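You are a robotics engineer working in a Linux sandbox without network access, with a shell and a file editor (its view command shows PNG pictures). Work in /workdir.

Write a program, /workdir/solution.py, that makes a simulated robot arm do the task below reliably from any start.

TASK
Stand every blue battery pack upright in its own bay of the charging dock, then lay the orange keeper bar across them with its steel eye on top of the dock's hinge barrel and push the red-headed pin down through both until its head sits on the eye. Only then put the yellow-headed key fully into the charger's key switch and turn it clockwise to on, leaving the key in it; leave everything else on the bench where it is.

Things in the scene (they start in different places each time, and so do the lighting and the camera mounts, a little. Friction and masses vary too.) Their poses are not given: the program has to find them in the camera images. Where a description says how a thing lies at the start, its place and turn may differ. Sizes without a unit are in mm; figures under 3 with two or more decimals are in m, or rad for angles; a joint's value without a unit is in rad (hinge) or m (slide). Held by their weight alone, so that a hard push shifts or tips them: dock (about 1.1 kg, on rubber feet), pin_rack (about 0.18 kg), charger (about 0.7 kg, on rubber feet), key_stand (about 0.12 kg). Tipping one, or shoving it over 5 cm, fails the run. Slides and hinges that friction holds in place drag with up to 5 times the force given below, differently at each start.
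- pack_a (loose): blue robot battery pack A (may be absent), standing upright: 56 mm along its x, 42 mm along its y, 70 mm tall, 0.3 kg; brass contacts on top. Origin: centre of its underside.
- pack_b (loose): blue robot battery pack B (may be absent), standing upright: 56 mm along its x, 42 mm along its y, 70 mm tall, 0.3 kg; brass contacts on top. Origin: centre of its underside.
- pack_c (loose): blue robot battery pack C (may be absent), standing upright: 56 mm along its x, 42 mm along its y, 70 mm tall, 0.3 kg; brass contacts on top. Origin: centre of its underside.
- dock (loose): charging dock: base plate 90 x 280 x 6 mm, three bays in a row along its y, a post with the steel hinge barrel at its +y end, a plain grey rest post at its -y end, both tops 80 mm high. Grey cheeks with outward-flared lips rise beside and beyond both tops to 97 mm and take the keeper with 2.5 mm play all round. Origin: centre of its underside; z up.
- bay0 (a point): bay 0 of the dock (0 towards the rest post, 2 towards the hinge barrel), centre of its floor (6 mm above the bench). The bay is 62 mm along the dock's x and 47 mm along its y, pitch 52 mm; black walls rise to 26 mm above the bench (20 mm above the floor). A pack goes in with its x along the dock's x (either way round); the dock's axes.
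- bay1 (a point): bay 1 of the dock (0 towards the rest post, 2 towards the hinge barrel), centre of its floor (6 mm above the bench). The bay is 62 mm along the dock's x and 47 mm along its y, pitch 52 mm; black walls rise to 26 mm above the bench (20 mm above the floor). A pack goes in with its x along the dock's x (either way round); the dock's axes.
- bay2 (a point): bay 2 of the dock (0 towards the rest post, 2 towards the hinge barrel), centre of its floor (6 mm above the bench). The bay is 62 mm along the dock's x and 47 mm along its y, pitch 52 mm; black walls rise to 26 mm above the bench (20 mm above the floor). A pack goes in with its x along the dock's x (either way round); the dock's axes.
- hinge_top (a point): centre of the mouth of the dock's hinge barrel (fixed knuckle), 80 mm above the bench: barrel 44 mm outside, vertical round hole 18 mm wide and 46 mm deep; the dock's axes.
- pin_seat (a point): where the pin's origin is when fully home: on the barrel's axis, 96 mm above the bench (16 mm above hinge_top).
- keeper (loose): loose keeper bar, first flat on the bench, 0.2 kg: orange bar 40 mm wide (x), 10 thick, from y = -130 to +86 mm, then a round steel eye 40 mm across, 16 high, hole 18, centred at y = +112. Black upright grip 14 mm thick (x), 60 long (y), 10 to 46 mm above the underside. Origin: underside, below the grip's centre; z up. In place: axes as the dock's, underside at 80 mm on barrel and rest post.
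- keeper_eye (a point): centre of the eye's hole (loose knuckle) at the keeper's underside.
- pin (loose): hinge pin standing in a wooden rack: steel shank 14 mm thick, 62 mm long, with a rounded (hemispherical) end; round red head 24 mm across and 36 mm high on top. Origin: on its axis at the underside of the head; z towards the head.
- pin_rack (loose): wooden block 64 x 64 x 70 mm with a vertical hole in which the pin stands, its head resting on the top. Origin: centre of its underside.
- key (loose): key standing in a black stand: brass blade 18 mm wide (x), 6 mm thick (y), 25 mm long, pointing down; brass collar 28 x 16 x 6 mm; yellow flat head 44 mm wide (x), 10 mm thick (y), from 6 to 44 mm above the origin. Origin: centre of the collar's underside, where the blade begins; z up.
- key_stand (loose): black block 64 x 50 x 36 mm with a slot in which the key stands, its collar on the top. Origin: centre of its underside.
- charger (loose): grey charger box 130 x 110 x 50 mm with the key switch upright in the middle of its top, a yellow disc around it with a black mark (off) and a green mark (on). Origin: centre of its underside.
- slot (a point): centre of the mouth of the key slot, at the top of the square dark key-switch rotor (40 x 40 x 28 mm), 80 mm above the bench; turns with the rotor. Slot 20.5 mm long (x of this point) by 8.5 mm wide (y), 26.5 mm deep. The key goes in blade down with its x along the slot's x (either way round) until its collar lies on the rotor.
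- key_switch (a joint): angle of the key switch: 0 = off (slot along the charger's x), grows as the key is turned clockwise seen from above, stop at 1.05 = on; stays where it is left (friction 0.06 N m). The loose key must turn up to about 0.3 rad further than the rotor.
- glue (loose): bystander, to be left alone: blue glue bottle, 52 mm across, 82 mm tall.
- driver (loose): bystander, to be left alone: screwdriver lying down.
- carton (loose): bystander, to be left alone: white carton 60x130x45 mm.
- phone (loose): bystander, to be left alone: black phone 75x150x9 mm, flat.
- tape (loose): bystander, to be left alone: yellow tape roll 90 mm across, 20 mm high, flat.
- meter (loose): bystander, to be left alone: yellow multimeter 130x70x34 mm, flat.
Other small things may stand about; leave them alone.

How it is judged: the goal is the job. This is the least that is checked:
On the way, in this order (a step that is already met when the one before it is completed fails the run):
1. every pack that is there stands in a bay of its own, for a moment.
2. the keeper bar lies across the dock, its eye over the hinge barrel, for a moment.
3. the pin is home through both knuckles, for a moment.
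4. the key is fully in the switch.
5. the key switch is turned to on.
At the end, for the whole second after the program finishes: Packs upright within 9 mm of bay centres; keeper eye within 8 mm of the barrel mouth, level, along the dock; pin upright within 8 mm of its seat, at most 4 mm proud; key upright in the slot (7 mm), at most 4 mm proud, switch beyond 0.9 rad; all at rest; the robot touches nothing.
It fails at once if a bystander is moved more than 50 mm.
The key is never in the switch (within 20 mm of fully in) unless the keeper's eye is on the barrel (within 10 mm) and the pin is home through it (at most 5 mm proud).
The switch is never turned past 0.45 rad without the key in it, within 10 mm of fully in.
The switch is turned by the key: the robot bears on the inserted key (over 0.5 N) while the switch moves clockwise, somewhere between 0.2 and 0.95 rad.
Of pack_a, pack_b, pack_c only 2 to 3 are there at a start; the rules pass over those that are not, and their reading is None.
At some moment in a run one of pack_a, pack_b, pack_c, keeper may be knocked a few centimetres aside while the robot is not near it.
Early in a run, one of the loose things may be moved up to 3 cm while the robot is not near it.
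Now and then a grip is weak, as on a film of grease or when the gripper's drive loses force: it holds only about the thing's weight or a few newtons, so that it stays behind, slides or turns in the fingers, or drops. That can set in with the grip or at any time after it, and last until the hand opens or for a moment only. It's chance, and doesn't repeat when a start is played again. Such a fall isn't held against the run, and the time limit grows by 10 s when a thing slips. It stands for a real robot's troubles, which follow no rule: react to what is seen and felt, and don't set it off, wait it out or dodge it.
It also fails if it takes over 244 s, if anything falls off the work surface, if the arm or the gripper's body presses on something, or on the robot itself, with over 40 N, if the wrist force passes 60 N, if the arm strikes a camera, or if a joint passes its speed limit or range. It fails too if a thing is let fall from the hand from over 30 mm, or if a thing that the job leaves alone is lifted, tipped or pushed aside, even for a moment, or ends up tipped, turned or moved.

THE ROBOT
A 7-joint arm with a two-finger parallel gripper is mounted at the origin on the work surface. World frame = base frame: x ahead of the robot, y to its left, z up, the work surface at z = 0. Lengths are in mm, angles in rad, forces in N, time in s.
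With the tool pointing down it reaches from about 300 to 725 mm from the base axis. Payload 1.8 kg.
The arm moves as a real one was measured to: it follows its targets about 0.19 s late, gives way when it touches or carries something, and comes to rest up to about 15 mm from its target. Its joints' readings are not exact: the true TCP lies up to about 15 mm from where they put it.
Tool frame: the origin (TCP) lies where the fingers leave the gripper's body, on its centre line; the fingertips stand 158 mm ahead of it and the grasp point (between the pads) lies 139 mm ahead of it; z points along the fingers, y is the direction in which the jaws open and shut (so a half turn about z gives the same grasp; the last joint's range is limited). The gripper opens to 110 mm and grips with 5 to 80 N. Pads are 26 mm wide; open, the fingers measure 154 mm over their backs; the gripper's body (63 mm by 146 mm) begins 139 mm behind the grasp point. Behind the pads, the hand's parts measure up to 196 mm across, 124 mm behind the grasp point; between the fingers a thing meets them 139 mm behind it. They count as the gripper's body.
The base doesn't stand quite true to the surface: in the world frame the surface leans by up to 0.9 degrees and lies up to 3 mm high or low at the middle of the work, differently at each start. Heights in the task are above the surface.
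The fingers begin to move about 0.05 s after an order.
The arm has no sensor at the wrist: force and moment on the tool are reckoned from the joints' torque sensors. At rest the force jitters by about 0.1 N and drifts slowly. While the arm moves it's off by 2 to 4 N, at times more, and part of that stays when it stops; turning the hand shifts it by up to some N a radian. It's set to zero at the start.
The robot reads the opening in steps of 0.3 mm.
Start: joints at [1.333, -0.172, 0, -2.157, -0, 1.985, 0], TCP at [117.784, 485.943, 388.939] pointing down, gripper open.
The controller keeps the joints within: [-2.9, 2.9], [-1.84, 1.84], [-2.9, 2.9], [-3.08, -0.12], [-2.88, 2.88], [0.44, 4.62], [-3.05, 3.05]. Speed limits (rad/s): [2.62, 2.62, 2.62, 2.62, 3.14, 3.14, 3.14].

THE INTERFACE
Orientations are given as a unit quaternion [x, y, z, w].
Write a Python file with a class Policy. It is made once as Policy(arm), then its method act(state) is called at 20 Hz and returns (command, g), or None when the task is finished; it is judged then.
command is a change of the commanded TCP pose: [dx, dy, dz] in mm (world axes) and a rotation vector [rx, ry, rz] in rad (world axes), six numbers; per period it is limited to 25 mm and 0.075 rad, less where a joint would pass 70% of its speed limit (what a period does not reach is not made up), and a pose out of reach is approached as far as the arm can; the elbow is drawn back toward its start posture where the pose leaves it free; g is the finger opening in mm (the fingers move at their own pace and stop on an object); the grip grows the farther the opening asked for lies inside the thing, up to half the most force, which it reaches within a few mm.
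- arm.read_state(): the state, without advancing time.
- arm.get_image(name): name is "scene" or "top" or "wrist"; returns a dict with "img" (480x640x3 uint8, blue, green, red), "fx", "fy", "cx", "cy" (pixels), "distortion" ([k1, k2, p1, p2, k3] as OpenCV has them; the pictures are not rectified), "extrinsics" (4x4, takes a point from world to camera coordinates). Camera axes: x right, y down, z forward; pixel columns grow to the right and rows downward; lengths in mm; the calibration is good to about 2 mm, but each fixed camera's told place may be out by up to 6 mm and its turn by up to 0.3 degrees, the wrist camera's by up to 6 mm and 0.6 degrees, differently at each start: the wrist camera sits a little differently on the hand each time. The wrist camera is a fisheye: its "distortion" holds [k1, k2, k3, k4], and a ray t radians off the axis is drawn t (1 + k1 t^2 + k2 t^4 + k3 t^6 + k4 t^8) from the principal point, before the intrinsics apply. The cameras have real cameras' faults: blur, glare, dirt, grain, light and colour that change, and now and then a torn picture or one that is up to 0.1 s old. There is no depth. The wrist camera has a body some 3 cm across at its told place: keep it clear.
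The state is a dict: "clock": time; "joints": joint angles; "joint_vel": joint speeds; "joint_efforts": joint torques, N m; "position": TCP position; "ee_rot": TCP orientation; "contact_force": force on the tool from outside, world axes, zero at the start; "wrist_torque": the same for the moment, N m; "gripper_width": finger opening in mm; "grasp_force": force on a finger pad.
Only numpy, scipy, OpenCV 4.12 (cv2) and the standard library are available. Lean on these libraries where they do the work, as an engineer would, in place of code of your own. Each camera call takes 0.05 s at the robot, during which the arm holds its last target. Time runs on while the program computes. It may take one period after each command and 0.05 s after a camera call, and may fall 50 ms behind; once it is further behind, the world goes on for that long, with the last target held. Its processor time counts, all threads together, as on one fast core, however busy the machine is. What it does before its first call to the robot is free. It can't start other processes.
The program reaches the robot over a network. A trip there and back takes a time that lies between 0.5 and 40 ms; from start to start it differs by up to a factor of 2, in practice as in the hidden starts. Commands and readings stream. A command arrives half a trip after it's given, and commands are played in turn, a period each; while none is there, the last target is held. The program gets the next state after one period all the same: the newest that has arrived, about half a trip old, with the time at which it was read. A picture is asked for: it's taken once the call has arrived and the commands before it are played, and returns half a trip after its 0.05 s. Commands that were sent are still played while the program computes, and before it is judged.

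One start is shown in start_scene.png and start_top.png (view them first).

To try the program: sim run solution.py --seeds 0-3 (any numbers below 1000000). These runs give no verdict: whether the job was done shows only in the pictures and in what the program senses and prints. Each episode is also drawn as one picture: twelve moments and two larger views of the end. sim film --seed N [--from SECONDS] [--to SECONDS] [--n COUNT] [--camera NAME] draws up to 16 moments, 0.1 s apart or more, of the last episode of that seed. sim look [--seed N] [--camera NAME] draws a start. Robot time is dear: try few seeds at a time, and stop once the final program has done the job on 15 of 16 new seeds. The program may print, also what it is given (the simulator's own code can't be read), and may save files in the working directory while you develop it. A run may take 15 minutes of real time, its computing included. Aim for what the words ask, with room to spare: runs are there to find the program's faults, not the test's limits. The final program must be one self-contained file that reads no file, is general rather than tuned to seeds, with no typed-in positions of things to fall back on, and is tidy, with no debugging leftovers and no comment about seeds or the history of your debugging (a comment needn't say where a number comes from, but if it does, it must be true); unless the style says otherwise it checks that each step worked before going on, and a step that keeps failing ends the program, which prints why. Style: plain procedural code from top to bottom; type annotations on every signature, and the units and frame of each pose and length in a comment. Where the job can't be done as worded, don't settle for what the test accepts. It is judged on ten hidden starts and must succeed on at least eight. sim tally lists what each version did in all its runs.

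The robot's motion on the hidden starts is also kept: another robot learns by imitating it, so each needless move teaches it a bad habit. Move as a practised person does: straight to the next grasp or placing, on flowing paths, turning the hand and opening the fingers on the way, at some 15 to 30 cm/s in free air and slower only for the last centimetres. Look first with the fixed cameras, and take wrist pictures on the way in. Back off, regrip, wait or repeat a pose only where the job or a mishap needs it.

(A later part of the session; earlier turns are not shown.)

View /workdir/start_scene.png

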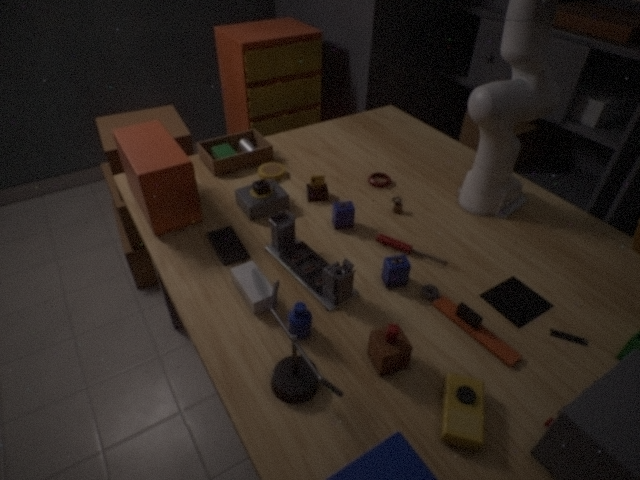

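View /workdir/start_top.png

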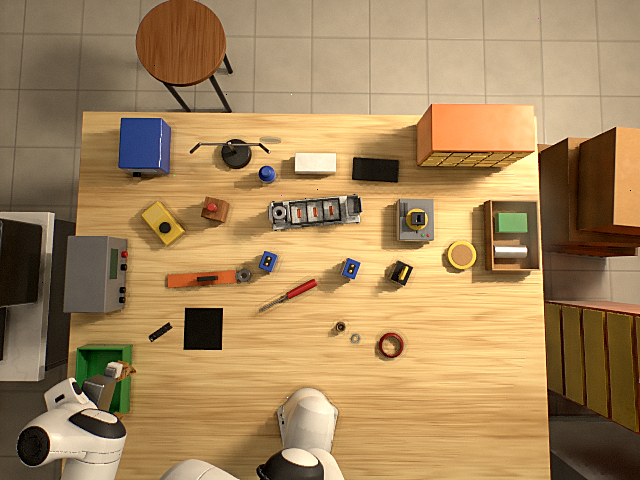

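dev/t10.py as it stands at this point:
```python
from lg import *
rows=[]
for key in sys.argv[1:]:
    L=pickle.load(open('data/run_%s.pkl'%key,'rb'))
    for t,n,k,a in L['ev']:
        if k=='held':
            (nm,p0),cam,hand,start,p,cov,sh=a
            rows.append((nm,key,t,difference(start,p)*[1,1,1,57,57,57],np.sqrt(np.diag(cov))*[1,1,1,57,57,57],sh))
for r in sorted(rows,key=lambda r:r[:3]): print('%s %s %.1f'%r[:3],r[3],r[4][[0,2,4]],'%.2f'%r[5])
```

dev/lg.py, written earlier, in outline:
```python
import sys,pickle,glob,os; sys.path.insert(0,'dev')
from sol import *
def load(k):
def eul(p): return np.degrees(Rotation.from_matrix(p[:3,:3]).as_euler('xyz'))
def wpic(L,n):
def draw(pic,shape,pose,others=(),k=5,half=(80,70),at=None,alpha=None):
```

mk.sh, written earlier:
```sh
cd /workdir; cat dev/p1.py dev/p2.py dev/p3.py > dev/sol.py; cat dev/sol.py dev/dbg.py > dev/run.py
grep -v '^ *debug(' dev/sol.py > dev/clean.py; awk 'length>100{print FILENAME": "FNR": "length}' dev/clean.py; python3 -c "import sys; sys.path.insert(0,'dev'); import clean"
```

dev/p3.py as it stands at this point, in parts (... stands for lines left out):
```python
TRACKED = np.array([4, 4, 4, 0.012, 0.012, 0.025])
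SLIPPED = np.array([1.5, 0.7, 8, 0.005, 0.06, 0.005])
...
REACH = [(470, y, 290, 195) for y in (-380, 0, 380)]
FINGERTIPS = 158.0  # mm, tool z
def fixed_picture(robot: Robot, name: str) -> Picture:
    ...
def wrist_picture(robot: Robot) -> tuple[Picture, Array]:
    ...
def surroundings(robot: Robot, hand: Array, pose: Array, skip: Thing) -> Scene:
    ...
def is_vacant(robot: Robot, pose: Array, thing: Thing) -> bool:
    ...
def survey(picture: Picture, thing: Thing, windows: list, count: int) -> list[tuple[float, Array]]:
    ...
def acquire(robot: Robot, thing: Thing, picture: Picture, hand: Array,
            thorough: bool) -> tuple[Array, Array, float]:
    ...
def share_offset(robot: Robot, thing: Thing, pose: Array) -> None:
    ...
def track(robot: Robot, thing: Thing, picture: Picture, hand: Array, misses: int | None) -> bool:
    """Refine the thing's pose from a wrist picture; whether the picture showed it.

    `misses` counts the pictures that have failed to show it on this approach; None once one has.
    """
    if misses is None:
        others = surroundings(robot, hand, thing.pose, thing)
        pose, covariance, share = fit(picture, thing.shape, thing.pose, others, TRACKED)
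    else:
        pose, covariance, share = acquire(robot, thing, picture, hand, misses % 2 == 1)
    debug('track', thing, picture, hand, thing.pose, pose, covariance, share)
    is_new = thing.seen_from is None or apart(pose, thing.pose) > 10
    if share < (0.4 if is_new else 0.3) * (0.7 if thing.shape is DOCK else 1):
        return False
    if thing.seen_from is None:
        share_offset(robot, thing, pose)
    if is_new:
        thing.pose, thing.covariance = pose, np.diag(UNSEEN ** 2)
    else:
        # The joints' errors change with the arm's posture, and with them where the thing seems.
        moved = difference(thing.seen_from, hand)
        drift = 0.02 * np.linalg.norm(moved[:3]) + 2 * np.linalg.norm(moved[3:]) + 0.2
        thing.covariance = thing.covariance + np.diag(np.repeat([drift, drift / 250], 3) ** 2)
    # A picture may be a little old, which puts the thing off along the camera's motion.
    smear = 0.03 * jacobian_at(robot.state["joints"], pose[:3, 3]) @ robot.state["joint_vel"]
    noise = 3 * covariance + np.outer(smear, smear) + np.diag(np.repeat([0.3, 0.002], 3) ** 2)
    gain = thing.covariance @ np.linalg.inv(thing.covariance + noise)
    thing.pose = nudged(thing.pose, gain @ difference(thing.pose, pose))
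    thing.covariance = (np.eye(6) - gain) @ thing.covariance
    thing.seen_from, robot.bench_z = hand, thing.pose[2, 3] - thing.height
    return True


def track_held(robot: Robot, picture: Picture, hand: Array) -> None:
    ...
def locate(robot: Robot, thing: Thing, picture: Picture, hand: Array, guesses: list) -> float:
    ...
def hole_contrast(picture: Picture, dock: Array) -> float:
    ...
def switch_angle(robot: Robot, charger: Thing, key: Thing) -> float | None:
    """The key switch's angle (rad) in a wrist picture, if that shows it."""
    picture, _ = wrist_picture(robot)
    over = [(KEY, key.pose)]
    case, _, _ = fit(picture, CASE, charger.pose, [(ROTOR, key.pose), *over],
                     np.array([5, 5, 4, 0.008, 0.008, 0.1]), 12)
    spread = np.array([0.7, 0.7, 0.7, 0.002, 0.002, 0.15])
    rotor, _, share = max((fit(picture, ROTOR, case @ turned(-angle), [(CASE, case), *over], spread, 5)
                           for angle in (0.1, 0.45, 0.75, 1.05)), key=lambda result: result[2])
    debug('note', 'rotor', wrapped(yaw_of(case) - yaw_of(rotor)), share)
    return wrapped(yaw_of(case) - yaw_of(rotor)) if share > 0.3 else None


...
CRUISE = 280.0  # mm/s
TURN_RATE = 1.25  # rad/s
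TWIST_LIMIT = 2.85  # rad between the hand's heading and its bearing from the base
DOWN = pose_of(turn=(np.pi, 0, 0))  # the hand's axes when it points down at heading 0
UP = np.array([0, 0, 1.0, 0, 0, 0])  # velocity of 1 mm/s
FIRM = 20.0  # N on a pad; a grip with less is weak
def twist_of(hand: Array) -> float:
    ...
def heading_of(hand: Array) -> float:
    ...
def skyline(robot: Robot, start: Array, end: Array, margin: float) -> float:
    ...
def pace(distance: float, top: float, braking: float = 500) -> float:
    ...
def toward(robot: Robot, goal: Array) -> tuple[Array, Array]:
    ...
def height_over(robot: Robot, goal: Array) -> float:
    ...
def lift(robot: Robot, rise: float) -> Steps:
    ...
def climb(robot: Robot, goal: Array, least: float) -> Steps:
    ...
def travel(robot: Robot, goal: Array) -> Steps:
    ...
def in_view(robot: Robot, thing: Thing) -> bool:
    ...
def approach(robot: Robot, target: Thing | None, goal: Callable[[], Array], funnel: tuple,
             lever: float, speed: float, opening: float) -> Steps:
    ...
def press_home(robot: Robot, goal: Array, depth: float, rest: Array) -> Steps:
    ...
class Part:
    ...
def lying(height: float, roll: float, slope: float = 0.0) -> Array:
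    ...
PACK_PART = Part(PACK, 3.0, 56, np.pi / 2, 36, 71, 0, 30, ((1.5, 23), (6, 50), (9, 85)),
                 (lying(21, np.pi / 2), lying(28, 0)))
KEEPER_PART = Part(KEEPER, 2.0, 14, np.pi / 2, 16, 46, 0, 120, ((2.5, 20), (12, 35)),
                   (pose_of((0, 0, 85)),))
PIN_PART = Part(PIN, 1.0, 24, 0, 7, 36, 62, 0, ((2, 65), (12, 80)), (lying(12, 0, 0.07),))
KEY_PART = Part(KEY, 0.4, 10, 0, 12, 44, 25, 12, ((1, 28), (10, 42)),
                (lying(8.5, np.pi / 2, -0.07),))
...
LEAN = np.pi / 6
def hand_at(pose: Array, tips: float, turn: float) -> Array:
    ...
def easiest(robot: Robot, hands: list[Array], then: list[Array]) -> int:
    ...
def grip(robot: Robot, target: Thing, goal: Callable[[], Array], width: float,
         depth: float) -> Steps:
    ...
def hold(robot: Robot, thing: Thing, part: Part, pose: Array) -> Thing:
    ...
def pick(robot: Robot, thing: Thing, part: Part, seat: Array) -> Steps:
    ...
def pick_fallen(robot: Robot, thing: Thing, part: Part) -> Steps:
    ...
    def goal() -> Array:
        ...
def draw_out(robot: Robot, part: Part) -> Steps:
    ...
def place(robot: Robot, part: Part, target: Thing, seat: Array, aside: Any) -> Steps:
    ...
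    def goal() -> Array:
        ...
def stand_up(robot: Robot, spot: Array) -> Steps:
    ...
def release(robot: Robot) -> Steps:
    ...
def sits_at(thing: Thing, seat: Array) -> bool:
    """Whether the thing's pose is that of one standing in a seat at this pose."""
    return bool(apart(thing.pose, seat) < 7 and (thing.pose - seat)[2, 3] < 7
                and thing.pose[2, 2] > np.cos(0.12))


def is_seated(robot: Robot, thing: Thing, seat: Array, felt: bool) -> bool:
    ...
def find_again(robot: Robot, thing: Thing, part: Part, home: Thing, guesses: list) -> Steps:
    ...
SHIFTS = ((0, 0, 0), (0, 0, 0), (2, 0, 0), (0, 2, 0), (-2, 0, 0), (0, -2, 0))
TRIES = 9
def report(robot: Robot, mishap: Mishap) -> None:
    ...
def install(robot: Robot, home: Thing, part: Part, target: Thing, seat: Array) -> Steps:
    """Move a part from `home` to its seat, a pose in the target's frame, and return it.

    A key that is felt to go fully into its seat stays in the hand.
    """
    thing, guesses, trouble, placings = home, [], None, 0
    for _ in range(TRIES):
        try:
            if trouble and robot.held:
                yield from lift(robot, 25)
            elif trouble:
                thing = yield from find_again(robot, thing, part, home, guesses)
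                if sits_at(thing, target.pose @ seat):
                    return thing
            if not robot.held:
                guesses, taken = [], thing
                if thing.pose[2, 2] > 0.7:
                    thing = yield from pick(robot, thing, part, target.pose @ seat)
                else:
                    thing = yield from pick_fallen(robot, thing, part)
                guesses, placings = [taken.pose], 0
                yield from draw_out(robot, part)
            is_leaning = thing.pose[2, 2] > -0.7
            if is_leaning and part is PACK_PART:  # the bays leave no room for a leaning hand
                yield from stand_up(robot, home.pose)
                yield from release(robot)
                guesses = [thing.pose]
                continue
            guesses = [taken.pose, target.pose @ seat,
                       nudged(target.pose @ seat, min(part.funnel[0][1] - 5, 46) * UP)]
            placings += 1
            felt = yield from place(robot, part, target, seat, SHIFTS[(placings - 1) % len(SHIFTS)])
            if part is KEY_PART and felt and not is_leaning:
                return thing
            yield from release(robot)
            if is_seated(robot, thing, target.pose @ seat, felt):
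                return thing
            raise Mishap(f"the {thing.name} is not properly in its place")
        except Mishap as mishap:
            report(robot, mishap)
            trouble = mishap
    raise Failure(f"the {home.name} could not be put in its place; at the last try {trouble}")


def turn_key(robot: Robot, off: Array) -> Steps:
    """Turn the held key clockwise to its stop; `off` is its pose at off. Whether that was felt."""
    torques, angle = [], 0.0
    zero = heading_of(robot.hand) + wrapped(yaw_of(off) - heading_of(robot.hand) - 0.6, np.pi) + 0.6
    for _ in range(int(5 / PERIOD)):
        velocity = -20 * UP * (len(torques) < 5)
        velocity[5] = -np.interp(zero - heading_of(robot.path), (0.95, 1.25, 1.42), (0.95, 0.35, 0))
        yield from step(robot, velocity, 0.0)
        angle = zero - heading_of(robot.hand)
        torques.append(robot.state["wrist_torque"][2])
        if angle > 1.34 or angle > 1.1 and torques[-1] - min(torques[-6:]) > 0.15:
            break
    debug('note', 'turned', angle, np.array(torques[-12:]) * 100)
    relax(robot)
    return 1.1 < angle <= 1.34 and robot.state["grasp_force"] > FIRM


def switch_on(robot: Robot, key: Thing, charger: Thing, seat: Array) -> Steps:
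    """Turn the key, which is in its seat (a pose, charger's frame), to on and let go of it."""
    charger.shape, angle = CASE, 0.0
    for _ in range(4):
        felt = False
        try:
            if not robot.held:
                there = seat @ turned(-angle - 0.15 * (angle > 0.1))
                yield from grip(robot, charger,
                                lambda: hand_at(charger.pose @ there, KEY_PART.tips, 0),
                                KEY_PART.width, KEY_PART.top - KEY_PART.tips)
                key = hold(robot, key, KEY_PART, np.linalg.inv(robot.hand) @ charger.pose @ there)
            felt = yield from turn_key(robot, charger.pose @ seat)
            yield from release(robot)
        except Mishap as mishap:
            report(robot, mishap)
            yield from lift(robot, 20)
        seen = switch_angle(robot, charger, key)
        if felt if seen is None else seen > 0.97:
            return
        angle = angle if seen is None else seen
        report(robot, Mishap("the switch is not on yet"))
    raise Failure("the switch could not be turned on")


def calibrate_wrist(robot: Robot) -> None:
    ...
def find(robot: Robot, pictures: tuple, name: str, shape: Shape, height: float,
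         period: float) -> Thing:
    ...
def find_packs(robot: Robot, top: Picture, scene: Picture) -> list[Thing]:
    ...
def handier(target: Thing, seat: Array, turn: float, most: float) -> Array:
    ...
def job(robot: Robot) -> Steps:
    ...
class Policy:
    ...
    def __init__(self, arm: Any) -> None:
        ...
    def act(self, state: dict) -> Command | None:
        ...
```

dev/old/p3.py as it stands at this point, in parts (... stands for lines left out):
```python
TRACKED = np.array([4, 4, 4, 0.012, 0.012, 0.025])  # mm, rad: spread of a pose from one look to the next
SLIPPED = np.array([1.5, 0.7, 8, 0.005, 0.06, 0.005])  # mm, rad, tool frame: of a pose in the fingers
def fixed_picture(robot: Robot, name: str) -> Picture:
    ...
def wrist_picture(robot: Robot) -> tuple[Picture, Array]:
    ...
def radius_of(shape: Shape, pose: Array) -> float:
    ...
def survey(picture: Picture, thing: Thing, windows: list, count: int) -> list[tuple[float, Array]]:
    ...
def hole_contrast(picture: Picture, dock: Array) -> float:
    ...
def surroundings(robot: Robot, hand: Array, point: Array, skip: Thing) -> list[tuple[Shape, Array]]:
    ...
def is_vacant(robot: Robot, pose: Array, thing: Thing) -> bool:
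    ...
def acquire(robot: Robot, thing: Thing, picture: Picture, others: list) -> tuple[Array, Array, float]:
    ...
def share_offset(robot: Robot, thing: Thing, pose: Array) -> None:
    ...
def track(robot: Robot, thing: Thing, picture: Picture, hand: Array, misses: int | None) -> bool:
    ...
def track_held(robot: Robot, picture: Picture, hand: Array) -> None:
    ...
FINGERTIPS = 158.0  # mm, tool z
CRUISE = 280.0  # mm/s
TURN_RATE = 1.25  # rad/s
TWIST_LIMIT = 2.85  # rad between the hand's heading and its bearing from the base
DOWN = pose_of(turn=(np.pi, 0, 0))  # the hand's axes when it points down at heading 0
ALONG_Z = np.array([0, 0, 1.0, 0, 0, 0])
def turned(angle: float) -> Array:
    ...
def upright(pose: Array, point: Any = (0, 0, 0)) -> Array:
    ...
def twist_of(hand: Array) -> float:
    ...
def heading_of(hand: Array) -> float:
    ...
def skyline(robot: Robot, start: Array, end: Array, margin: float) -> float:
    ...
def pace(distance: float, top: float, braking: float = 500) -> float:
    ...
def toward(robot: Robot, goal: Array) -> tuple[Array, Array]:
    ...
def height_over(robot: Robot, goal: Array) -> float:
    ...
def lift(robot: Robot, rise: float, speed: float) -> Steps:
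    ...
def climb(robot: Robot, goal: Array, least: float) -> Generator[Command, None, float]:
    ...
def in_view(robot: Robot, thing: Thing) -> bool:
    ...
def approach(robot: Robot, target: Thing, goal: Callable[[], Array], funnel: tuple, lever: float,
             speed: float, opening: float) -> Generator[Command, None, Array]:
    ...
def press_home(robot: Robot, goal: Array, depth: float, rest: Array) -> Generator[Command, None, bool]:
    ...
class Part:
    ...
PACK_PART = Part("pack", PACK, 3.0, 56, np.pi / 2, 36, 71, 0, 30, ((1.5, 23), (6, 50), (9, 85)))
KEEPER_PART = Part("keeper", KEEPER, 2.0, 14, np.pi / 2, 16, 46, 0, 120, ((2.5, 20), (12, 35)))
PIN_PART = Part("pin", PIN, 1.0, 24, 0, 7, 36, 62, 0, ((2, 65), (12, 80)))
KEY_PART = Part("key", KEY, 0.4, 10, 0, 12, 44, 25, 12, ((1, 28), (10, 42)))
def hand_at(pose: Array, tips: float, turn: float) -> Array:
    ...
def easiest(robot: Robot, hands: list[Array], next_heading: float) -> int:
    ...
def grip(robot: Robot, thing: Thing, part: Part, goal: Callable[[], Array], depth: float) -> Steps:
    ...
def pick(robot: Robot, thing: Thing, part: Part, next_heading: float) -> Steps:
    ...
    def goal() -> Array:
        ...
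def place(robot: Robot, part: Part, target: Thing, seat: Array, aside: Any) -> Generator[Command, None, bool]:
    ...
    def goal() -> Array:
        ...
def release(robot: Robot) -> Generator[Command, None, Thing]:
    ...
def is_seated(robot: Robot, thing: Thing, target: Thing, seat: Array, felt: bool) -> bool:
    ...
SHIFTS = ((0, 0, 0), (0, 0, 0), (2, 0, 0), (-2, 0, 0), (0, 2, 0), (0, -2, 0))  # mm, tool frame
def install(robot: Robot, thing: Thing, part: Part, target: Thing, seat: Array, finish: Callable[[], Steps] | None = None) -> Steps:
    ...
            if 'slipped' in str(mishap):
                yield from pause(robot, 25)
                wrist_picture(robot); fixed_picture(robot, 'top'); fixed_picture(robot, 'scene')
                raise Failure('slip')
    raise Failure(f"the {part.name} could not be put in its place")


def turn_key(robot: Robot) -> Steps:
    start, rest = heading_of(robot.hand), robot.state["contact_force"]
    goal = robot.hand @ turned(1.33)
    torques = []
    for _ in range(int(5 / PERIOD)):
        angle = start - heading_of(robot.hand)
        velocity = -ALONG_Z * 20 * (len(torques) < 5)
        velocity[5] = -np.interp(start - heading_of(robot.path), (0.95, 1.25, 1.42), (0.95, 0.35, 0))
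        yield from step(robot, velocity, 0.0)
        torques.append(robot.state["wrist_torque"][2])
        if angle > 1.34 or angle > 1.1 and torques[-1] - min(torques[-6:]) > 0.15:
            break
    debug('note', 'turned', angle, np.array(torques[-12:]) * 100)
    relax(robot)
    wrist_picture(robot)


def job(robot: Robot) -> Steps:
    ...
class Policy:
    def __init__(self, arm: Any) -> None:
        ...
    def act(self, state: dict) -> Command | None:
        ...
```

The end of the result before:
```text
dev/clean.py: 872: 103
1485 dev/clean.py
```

```bash
cd /workdir && cat > dev/ed.py <<'E'
class Ed:
    def __init__(s,f): s.f='/workdir/dev/'+f; s.s=open(s.f).read()
    def __call__(s,a,b):
        assert s.s.count(a)==1,(s.s.count(a),a)
        s.s=s.s.replace(a,b); open(s.f,'w').write(s.s)
E
python3 - <<'E'
import sys; sys.path.insert(0,'dev'); from ed import Ed
r=Ed('p3.py')
r('''    rotor, _, share = max((fit(picture, ROTOR, case @ turned(-angle), [(CASE, case), *over], spread, 5)
                           for angle in (0.1, 0.45, 0.75, 1.05)), key=lambda result: result[2])
''','''    fits = [fit(picture, ROTOR, case @ turned(-angle), [(CASE, case), *over], spread, 5)
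            for angle in (0.1, 0.45, 0.75, 1.05)]
    rotor, _, share = max(fits, key=lambda result: result[2])
''')
r("    if share < (0.4 if is_new else 0.3) * (0.7 if thing.shape is DOCK else 1):","    if share < (0.4 if is_new and thing.shape is not DOCK else 0.25):")
r('''    return bool(apart(thing.pose, seat) < 7 and (thing.pose - seat)[2, 3] < 7
                and thing.pose[2, 2] > np.cos(0.12))''','''    skew = 0 if thing.shape is PIN else wrapped(yaw_of(thing.pose) - yaw_of(seat), thing.period)
    errors = apart(thing.pose, seat), (thing.pose - seat)[2, 3], radius_of(thing.shape, seat) * skew
    return bool(max(*errors, -errors[2]) < 7 and thing.pose[2, 2] > np.cos(0.12))''')
r('''    skew = 0 if thing.shape is PIN else wrapped(yaw_of(thing.pose) - yaw_of(seat), thing.period)
    errors = apart(thing.pose, seat), (thing.pose - seat)[2, 3], radius_of(thing.shape, seat) * skew
    return bool(max(*errors, -errors[2]) < 7 and''','''    skew = abs(wrapped(yaw_of(thing.pose) - yaw_of(seat), thing.period)) * (thing.shape is not PIN)
    errors = apart(thing.pose, seat), (thing.pose - seat)[2, 3], radius_of(thing.shape, seat) * skew
    return bool(max(errors) < 7 and''')
r('''    thing, guesses, trouble, placings = home, [], None, 0
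    for _ in range(TRIES):
        try:
            if trouble and robot.held:
                yield from lift(robot, 25)
            elif trouble:
                thing = yield from find_again(robot, thing, part, home, guesses)
                if sits_at(thing, target.pose @ seat):
                    return thing
            if not robot.held:
                guesses, taken = [], thing
                if thing.pose[2, 2] > 0.7:
                    thing = yield from pick(robot, thing, part, target.pose @ seat)
                else:
                    thing = yield from pick_fallen(robot, thing, part)
                guesses, placings = [taken.pose], 0
''','''    thing, left_at, trouble, placings = home, [], None, 0
    on_rim = pose_of((0, 0, min(part.funnel[0][1] - 5, 46)))
    for _ in range(TRIES):
        try:
            if trouble and robot.held:
                yield from lift(robot, 25)
            elif trouble:
                guesses = [*left_at, target.pose @ seat, target.pose @ seat @ on_rim]
                thing = yield from find_again(robot, thing, part, home, guesses)
                if sits_at(thing, target.pose @ seat):
                    return thing
            if not robot.held:
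                left_at, taken = [], thing
                if thing.pose[2, 2] > 0.7:
                    thing = yield from pick(robot, thing, part, target.pose @ seat)
                else:
                    thing = yield from pick_fallen(robot, thing, part)
                left_at, placings = [taken.pose], 0
''')
r('''                guesses = [thing.pose]
                continue
            guesses = [taken.pose, target.pose @ seat,
                       nudged(target.pose @ seat, min(part.funnel[0][1] - 5, 46) * UP)]
''','''                left_at = [thing.pose]
                continue
''')
r('''def turn_key(robot''','''def key_angle(off: Array, heading: float) -> float:
    """How far clockwise (rad) a key at this heading, either way round, is from its pose at off."""
    return wrapped(yaw_of(off) - heading - 0.6, np.pi) + 0.6


def turn_key(robot''')
r("    zero = heading_of(robot.hand) + wrapped(yaw_of(off) - heading_of(robot.hand) - 0.6, np.pi) + 0.6","    zero = heading_of(robot.hand) + key_angle(off, heading_of(robot.hand))")
r("there = seat @ turned(-angle - 0.15 * (angle > 0.1))","there = seat @ turned(-angle)")
r('''        angle = angle if seen is None else seen
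''','''        # The key has some play in its slot, and a weak grip may have turned further than it.
        angle = key_angle(charger.pose @ seat, yaw_of(key.pose))
        angle = angle if seen is None else min(angle, seen + 0.2)
''')
E
sh dev/mk.sh; sim run dev/run.py --seeds 6-9
```

```text
seed 6: ran (60.32 s, 1.35 s of it while the program computed)
  peaks (forces smoothed over 0.04 s; joint_speed as a share of its limit): {'wrist_N': 11.67, 'joint_speed': 0.57}
  printed:
    0.0 note fingers 0.48
    0.0 found ('dock', array([534.2, -35. ,   1.1])) 1.09
    0.0 found ('charger', array([ 602.3, -386.3,   79. ])) 1.16
    0.0 found ('keeper', array([405.8, 331.3,   0.6])) 1.23
    0.0 found ('pack', array([ 497.7, -244.8,   -0.1])) 1.69
    0.0 found ('pack', array([483.8, 214.5,   0. ])) 1.52
    0.0 found ('key', array([610.9, 189.2,  36. ])) 1.36
    0.0 found ('pin', array([ 339.7, -290.1,   70.1])) 1.02
    4.5 grip pack [  0.9   0.5 191.1] 54.1 40
    8.8 placed ('pack', array([  0.5,   0. , 191.1])) True -2.96
    9.0 note locate pack 0.76 [-0.7  0.9 -0.9  0.3  0.4 -0.1]
    12.0 grip pack [  0.3   0.8 190.8] 54.1 40
    15.9 placed ('pack', array([  0.5,   0. , 190.8])) True -4.43
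    16.1 note locate pack 0.73 [-0.8  1.1 -0.6  0.7  0.4  0.3]
    19.8 grip keeper [  0.3   0.6 171. ] 12.0 40
    21.8 note slid [ 0.  -0.   5.3 -0.   0.7  0.3] 0.55
    24.9 placed ('keeper', array([  0.2,  -0. , 176.3])) True -0.77
    25.1 note locate keeper 0.75 [-0.3 -1.5  0.2 -1.1 -0.4  0.4]
    29.3 grip pin [  0.8  -0.5 161.9] 21.2 40
    34.5 placed ('pin', array([  0.8,   0. , 161.9])) True -2.29
    34.7 note locate pin 0.54 [-2.6  0.5 -1.1 -0.2  0.5 -0. ]
    37.5 grip key [  0.2   0.1 167. ] 7.9 40
    40.3 note slid [ -4.5   0.2   6.    0.  -11.6   0. ] 0.47
    43.9 s: the key caught 19 mm short of its place.
    47.0 s: the key caught 18 mm short of its place.
    49.8 s: the key caught 18 mm short of its place.
    52.7 s: the key caught 17 mm short of its place.
    55.6 placed ('key', array([ -4.4,   0.2, 173. ])) False 11.34
    55.8 note locate key 0.31 [-0.8  0.1 -3.3 -0.  -0.4 -0.2]
    55.9 s: the key is not properly in its place.
    56.1 note locate key 0.0 [-4.4 -0.2  8.1  0.6 -2.2 -0.1]
    57.1 note matches [(0.51, 1, [462.0, -441.0, 14.0])]
    57.1 note matches [(0.5, 0, [251.0, 466.0, 41.0]), (0.77, 1, [511.0, 405.0, 14.0]), (0.65, 1, [620.0, 422.0, 14.0]), (0.56, 1, [413.0, -354.0, 14.0])]
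    58.7 note matches [(0.23, 0, [455.0, -456.0, 41.0]), (0.56, 1, [457.0, -476.0, 14.0]), (0.45, 1, [459.0, -549.0, 14.0])]
    58.7 note matches [(0.51, 0, [251.0, 466.0, 41.0]), (0.76, 1, [510.0, 405.0, 14.0]), (0.62, 1, [621.0, 419.0, 14.0]), (0.52, 1, [539.0, 7.0, 14.0])]
    Stopped: the key cannot be found.
    /workdir/data/run_01542.pkl
seed 7: ran (51.65 s, 0.87 s of it while the program computed)
  peaks (forces smoothed over 0.04 s; joint_speed as a share of its limit): {'wrist_N': 8.95, 'joint_speed': 0.56}
  printed:
    0.0 note fingers 0.6
    0.0 found ('dock', array([675.7, -78.3,   0.1])) 1.46
    0.0 found ('charger', array([ 491.8, -180.3,   79.2])) 1.62
    0.0 found ('keeper', array([516.6, 295.2,   0.6])) 1.57
    0.0 found ('pack', array([487.7,  51.8,   0. ])) 1.81
    0.0 found ('pack', array([420.5, 191.4,   0.1])) 1.73
    0.0 found ('key', array([536. , 415.3,  35.9])) 1.55
    0.0 found ('pin', array([ 431.8, -424.3,   70.1])) 1.46
    4.3 grip pack [  0.9   0.4 191.1] 54.4 40
    9.2 placed ('pack', array([  0.4,   0. , 191.1])) True -5.48
    9.4 note locate pack 0.63 [-1.8  3.1  0.3  2.1  0.7 -0.1]
    12.9 grip pack [  0.    0.9 191.4] 54.4 40
    17.2 placed ('pack', array([ -0.1,   0. , 191.4])) True -6.54
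    17.4 note locate pack 0.66 [-0.4  4.2  3.1  1.5 -0.2 -0. ]
    21.3 grip keeper [ -1.3   0.4 170.6] 12.0 40
    25.4 placed ('keeper', array([ -0.7,   0. , 170.6])) True -3.73
    25.6 note locate keeper 0.76 [ 0.3  1.5  1.3 -0.7 -0.9  0.4]
    29.4 grip pin [  0.4   0.7 161.8] 20.9 40
    34.9 placed ('pin', array([  0.5,   0. , 161.8])) True -0.61
    35.1 note locate pin 0.36 [-1.6  0.3 -5.9 -0.1  0.1  0. ]
    38.8 grip key [  0.5  -0.3 167. ] 8.2 41
    39.0 s: the grip on the key went weak.
    39.1 note locate key 0.56 [-1.9 -2.1 -2.1 -2.3 -0.5  0.6]
    40.3 grip key [  0.8  -0.5 167.3] 8.2 40
    40.5 s: the grip on the key went weak.
    40.7 note locate key 0.36 [-0.3 -1.9 -1.  -2.3 -0.4  0.7]
    42.0 grip key [  0.8  -0.4 165.8] 8.2 40
    47.3 placed ('key', array([  0.5,   0. , 165.8])) True -2.95
    49.2 note turned 1.28 [ -8.6 -12.  -13.4 -12.4 -15.7 -12.9 -11.8 -11.6 -14.2 -10.3  -0.5   4.7]
    49.4 note rotor 1.07 0.53
    50.3 s: done.
    /workdir/data/run_81801.pkl
seed 8: ran (54.8 s, 0.76 s of it while the program computed)
  peaks (forces smoothed over 0.04 s; joint_speed as a share of its limit): {'wrist_N': 8.18, 'joint_speed': 0.55}
  printed:
    0.0 note fingers 0.65
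    0.0 found ('dock', array([649.6, 112.4,  -0.5])) 1.37
    0.0 found ('charger', array([ 614.6, -227.7,   79. ])) 1.44
    0.0 found ('keeper', array([349.4, 290.1,  -0.4])) 1.59
    0.0 found ('pack', array([ 470. , -156.9,   -0.1])) 1.74
    0.0 found ('pack', array([492.7,  80.5,   0.1])) 1.73
    0.0 found ('pack', array([432.8, -36.3,   0. ])) 1.67
    0.0 found ('key', array([610.7, 373.2,  36.1])) 1.47
    0.0 found ('pin', array([ 432.4, -304.3,   70.1])) 1.32
    4.6 grip pack [  0.6  -0.3 191.1] 54.4 40
    8.3 placed ('pack', array([  0.4,   0. , 191.1])) True -1.82
    8.5 note locate pack 0.79 [-0.8  1.6 -0.9  0.9  0.3 -0.1]
    11.8 grip pack [  0.2   1.  191.4] 54.1 40
    15.9 placed ('pack', array([  0.4,   0. , 191.4])) True -0.46
    16.1 note locate pack 0.67 [-0.6  4.4  0.1  2.2  0.2 -0.2]
    19.6 grip pack [  0.3   0.7 191. ] 54.1 40
    24.2 placed ('pack', array([ -0.,   0., 191.])) True -2.02
    24.4 note locate pack 0.7 [-0.6  3.7  1.6  1.9 -0.2 -0. ]
    28.2 grip keeper [  0.7   0.9 170.4] 12.0 40
    32.2 placed ('keeper', array([  0.7,   0. , 170.4])) True -0.33
    32.4 note locate keeper 0.82 [ 0.2 -0.1  0.2 -0.6 -0.4  0.1]
    36.3 grip pin [  0.4   0.7 161.5] 19.6 40
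    42.0 placed ('pin', array([  0.4,   0. , 161.5])) True 1.82
    42.2 note locate pin 0.52 [-1.5  0.1 -5.  -0.   1.1  0. ]
    45.2 grip key [  0.2  -0.  166.7] 7.9 40
    50.4 placed ('key', array([ -0. ,   0. , 166.7])) True 1.24
    52.4 note turned 1.28 [17.7 15.1 19.9 21.  21.4 19.1 16.3 19.1 21.3 21.1 24.8 35.1]
    52.6 note rotor 1.06 0.53
    53.5 s: done.
    /workdir/data/run_74383.pkl
seed 9: ran (67.39 s, 1.45 s of it while the program computed)
  peaks (forces smoothed over 0.04 s; joint_speed as a share of its limit): {'wrist_N': 12.19, 'joint_speed': 0.55}
  printed:
    0.0 note fingers 0.65
    0.0 found ('dock', array([690.7,  -7.3,  -1.5])) 1.02
    0.0 found ('charger', array([ 617.8, -376.5,   79.3])) 1.11
    0.0 found ('keeper', array([473.8, 308.3,   0.2])) 1.31
    0.0 found ('pack', array([528.1, -11.6,  -0.1])) 1.7
    0.0 found ('pack', array([485.1, 137.3,  -0.1])) 1.62
    0.0 found ('pack', array([ 517.1, -190.1,   -0.2])) 1.62
    0.0 found ('key', array([618.3, 193.7,  35.8])) 1.4
    0.0 found ('pin', array([ 393.4, -212.4,   70.3])) 0.92
    4.6 grip pack [  1.1   0.4 191.5] 54.1 40
    8.8 placed ('pack', array([  0.6,   0. , 191.5])) True -3.27
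    9.0 note locate pack 0.77 [-0.7  0.7  0.7 -0.2  0.1  0.6]
    12.1 grip pack [  0.7   1.  191.6] 54.4 40
    16.1 placed ('pack', array([  0.7,   0. , 191.6])) True -7.31
    16.3 note locate pack 0.76 [-0.1  1.4  2.3 -0.3 -0.3  1.2]
    19.5 grip pack [  0.5   1.  191.6] 54.1 40
    23.9 placed ('pack', array([  0.3,   0. , 191.6])) True -2.83
    24.1 note locate pack 0.75 [-0.3  1.7  1.   0.4 -0.2  0.3]
    27.9 grip keeper [  0.2  -0.7 171.6] 12.0 40
    32.2 placed ('keeper', array([ -0. ,   0. , 171.6])) True -0.42
    32.4 note locate keeper 0.74 [ 0.  -2.9 -2.6 -1.2 -0.2 -0.2]
    36.0 grip pin [  0.2   0.2 162.9] 21.2 40
    41.7 placed ('pin', array([  0.4,   0. , 162.9])) True -5.34
    41.9 note locate pin 0.44 [-1.9  1.2 -3.  -0.4 -0.  -0. ]
    44.5 grip key [  0.7   0.2 167.7] 8.2 40
    47.5 note slid [ -4.6   0.1   5.4   0.  -11.3   0. ] 0.48
    51.2 s: the key caught 15 mm short of its place.
    54.1 s: the key caught 14 mm short of its place.
    56.9 s: the key caught 15 mm short of its place.
    59.8 s: the key caught 14 mm short of its place.
    62.8 placed ('key', array([ -4. ,   0.1, 173.2])) False 9.16
    63.0 note locate key 0.27 [  4.1   4.9   7.2  10.3 -18.9   0.1]
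    63.1 s: the key is not properly in its place.
    63.3 note locate key 0.2 [ -1.   -1.   24.  -20.9  -5.9   0. ]
    64.3 note matches [(0.77, 1, [533.0, -382.0, 13.0]), (0.76, 1, [529.0, -413.0, 13.0]), (0.7, 1, [501.0, -373.0, 13.0])]
    64.3 note matches [(0.83, 1, [481.0, -380.0, 13.0]), (0.61, 1, [459.0, -455.0, 12.0])]
    65.8 note matches [(0.85, 1, [532.0, -411.0, 13.0]), (0.73, 1, [536.0, -373.0, 13.0]), (0.6, 1, [473.0, -478.0, 13.0])]
    65.8 note matches [(0.64, 1, [532.0, 472.0, 13.0])]
    Stopped: the key cannot be found.
    /workdir/data/run_36249.pkl
seed 6 drawn, picture: /workdir/pics/film_29_6.png
seed 7 drawn, picture: /workdir/pics/film_29_7.png
seed 8 drawn, picture: /workdir/pics/film_29_8.png
seed 9 drawn, picture: /workdir/pics/film_29_9.png
4 run
```

```bash
cd /workdir && export OMP_NUM_THREADS=1 OPENBLAS_NUM_THREADS=1 && python3 dev/t10.py 01542 81801 74383 36249 | grep -v pack; cat > dev/t11.py <<'E'
from lg import *
ims=[]
for key in sys.argv[2:]:
    L=load(key); c=0
    for t,n,k,a in L['ev']:
        if k=='held' and a[0][0]==sys.argv[1] and c<4:
            c+=1; pic,hand=wpic(L,n); pic.camera=L['mount']; sh=dict(key=KEY,pin=PIN,keeper=KEEPER,pack=PACK)[sys.argv[1]]
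            ims.append(draw(pic,sh,a[4],k=6,half=(35,45)))
    while c<4: ims.append(ims[0]*0); c+=1
tile(ims,4,'pics/a.png')
E
python3 dev/t11.py key 01542 36249 74383
```

View /workdir/pics/a.png

```text
keeper 01542 21.8 [ 0.  -0.   5.3 -0.   0.7  0.3] [0.3 1.  0.6] 0.55
keeper 01542 22.9 [-0.2  0.   0.3  0.  -0.5 -0.2] [0.3 0.9 0.5] 0.83
keeper 01542 23.2 [-0.1  0.1 -0.4 -0.  -0.5 -0.2] [0.3 1.  0.5] 0.81
keeper 36249 29.5 [-1.5 -0.3  3.6  0.   1.7  0.3] [0.3 1.7 1. ] 0.59
keeper 36249 29.9 [-1.7 -0.1  3.7 -0.   1.2  0.1] [0.3 1.7 0.9] 0.63
keeper 36249 30.3 [-1.6  0.   3.8 -0.1  2.5 -0.3] [0.3 1.7 1.2] 0.61
keeper 36249 30.6 [-2.1 -0.1  2.8  0.   0.9 -0.1] [0.3 1.6 0.9] 0.70
keeper 74383 30.1 [ 0.6 -0.   2.6 -0.   1.   0.2] [0.3 1.8 0.9] 0.76
keeper 74383 30.4 [ 0.7 -0.   2.6 -0.   0.9  0.1] [0.3 1.8 0.9] 0.75
keeper 74383 30.7 [ 1.2 -0.   5.8 -0.2  2.1 -0. ] [0.4 1.9 1. ] 0.69
keeper 81801 23.6 [ 0.8 -0.2  1.2 -0.1 -1.   0. ] [0.3 1.9 0.9] 0.65
keeper 81801 23.9 [ 1.   0.   0.6 -0.1 -1.1 -0.1] [0.3 1.9 0.9] 0.73
key 01542 39.8 [ 0.9  0.3  8.4  0.  -4.1  0. ] [1.3 6.2 1.9] 0.35
key 01542 40.3 [ -4.5   0.2   6.    0.  -11.6   0. ] [2.6 7.3 3.6] 0.47
key 01542 40.8 [ 7.1 -0.1 -1.2  0.  27.6  0. ] [2.  6.8 5.9] 0.34
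key 01542 44.2 [-1.2 -0.  12.6 -0.   0.5 -0. ] [1.9 6.6 6.5] 0.36
key 01542 44.5 [-1.4  0.  13.3  0.   0.2  0. ] [1.8 6.3 6.6] 0.46
key 01542 47.3 [-1.3 -0.  12.9  0.   1.2  0. ] [1.8 6.5 4.7] 0.38
key 01542 47.6 [-1.2 -0.1 12.7 -0.   0.3 -0. ] [1.9 6.6 6.6] 0.37
key 01542 50.1 [-1.3 -0.  12.7  0.   0.3  0. ] [1.8 6.6 6.6] 0.39
key 01542 50.4 [-1.4  0.1 13.5  0.   0.1  0. ] [1.8 6.4 6.6] 0.44
key 01542 52.9 [-1.2 -0.1 12.4 -0.   1.2 -0. ] [1.9 6.6 4.7] 0.36
key 01542 53.2 [-1.2 -0.  12.8  0.   0.9  0. ] [1.9 6.6 5.9] 0.39
key 36249 46.9 [-0.6  0.  -3.1  0.   0.1  0. ] [1.2 5.9 1.9] 0.36
key 36249 47.2 [ 0.9 -0.1 -0.4  0.  14.1 -0. ] [1.8 6.8 5.2] 0.51
key 36249 47.5 [ -4.6   0.1   5.4   0.  -11.3   0. ] [2.6 7.4 3.7] 0.48
key 36249 47.8 [ 0.   0.   0.3  0.  -0.2  0. ] [1.4 6.8 2.3] 0.53
key 36249 51.5 [ 7.1 -0.1 -2.3 -0.  27.1 -0. ] [1.9 6.6 5.9] 0.45
key 36249 51.8 [-1.  -0.1 12.5 -0.   0.7 -0. ] [1.8 6.3 5.7] 0.42
key 36249 54.4 [-1.2 -0.1 12.1 -0.   0.8 -0. ] [1.8 6.3 5.8] 0.41
key 36249 54.7 [-1.  -0.1 12.5 -0.   0.3 -0. ] [1.9 6.4 6.6] 0.37
key 36249 57.2 [-1.2 -0.  12.1 -0.   0.3 -0. ] [1.8 6.3 6.5] 0.41
key 36249 57.5 [-1.1 -0.1 11.7 -0.   0.4 -0. ] [1.8 6.4 6.6] 0.33
key 36249 60.1 [-0.   0.1  1.5  0.  -0.1  0. ] [1.4 6.8 3. ] 0.49
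key 36249 60.4 [-0.9 -0.1 12.5 -0.   0.2 -0. ] [1.8 6.3 6.6] 0.42
key 74383 47.6 [-0.3  0.  -2.1  0.   1.3  0. ] [1.3 6.1 1.9] 0.40
key 74383 48.1 [-0.5 -0.  -3.1  0.   0.9 -0. ] [1.2 6.  1.8] 0.39
key 74383 48.5 [-0.9 -0.  -5.8 -0.  -0.2 -0. ] [1.2 5.8 2. ] 0.42
key 81801 44.6 [-0.4  0.  -2.2  0.   0.8  0. ] [1.3 6.4 2.1] 0.32
key 81801 44.9 [ 5.5  0.1  1.   0.  26.9  0. ] [2.1 6.8 5.8] 0.29
key 81801 45.3 [ -4.3   0.1   5.5   0.  -11.8   0. ] [2.5 7.5 3.6] 0.37
key 81801 45.6 [ 5.6  0.   0.6  0.  28.1 -0. ] [2.  6.5 5.5] 0.44
pin 01542 31.2 [-0.7 -0.1 -1.8  0.  -1.4 -0. ] [1.1 3.6 1.3] 0.46
pin 01542 31.8 [ 1.4  0.2 18.1  0.  -2.4  0. ] [2.  6.7 2.2] 0.26
pin 01542 32.1 [-0.9  0.  -0.9  0.  -1.2 -0. ] [1.1 3.6 1.4] 0.48
pin 36249 38.0 [-0.2 -0.1  0.5 -0.  -1.4 -0. ] [1.1 3.4 1. ] 0.60
pin 36249 38.6 [-0.1 -0.1  0.7 -0.  -1.4 -0. ] [1.  3.4 1. ] 0.63
pin 36249 38.9 [-0.2 -0.1  0.8 -0.  -1.3 -0. ] [1.1 3.8 1.6] 0.49
pin 74383 38.7 [-1.   0.2  3.7 -0.  -1.9  0. ] [1.1 3.7 1. ] 0.54
pin 74383 39.3 [-1.   0.1  3.7 -0.  -2.  -0. ] [1.1 3.6 1.1] 0.57
pin 74383 39.6 [-0.7  0.   3.1 -0.  -2.  -0. ] [1.1 3.8 1.4] 0.48
pin 81801 31.6 [ 0.  -0.   2.7 -0.  -1.7 -0. ] [1.1 3.6 1. ] 0.52
pin 81801 32.2 [-0.2 -0.   3.1 -0.  -1.7 -0. ] [1.1 3.5 1. ] 0.55
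pin 81801 32.5 [-0.4 -0.2  2.8 -0.  -2.4 -0. ] [1.1 3.9 1.5] 0.52
```

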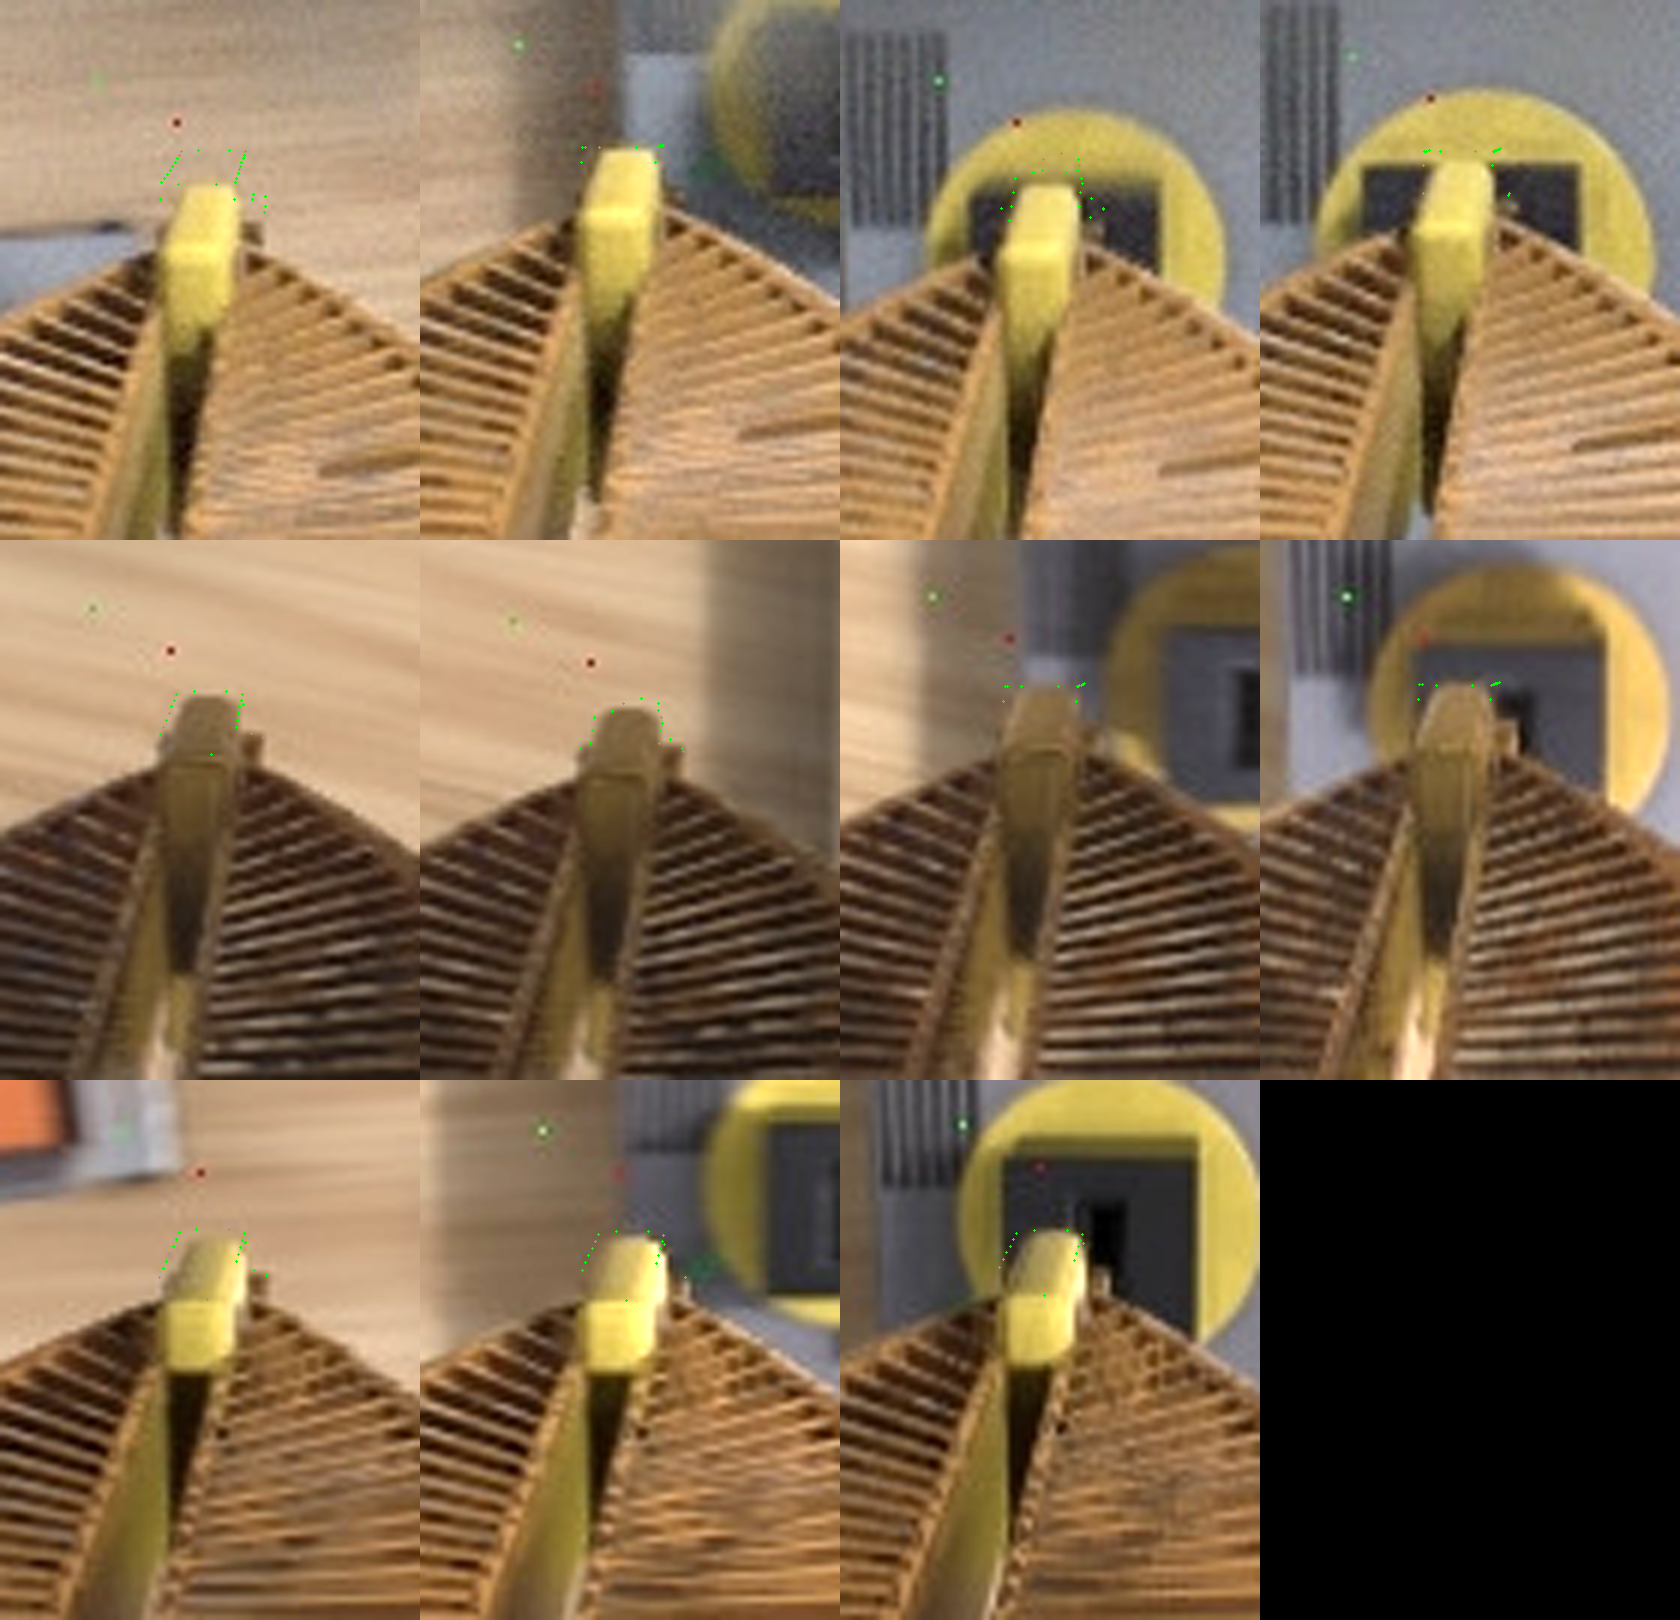

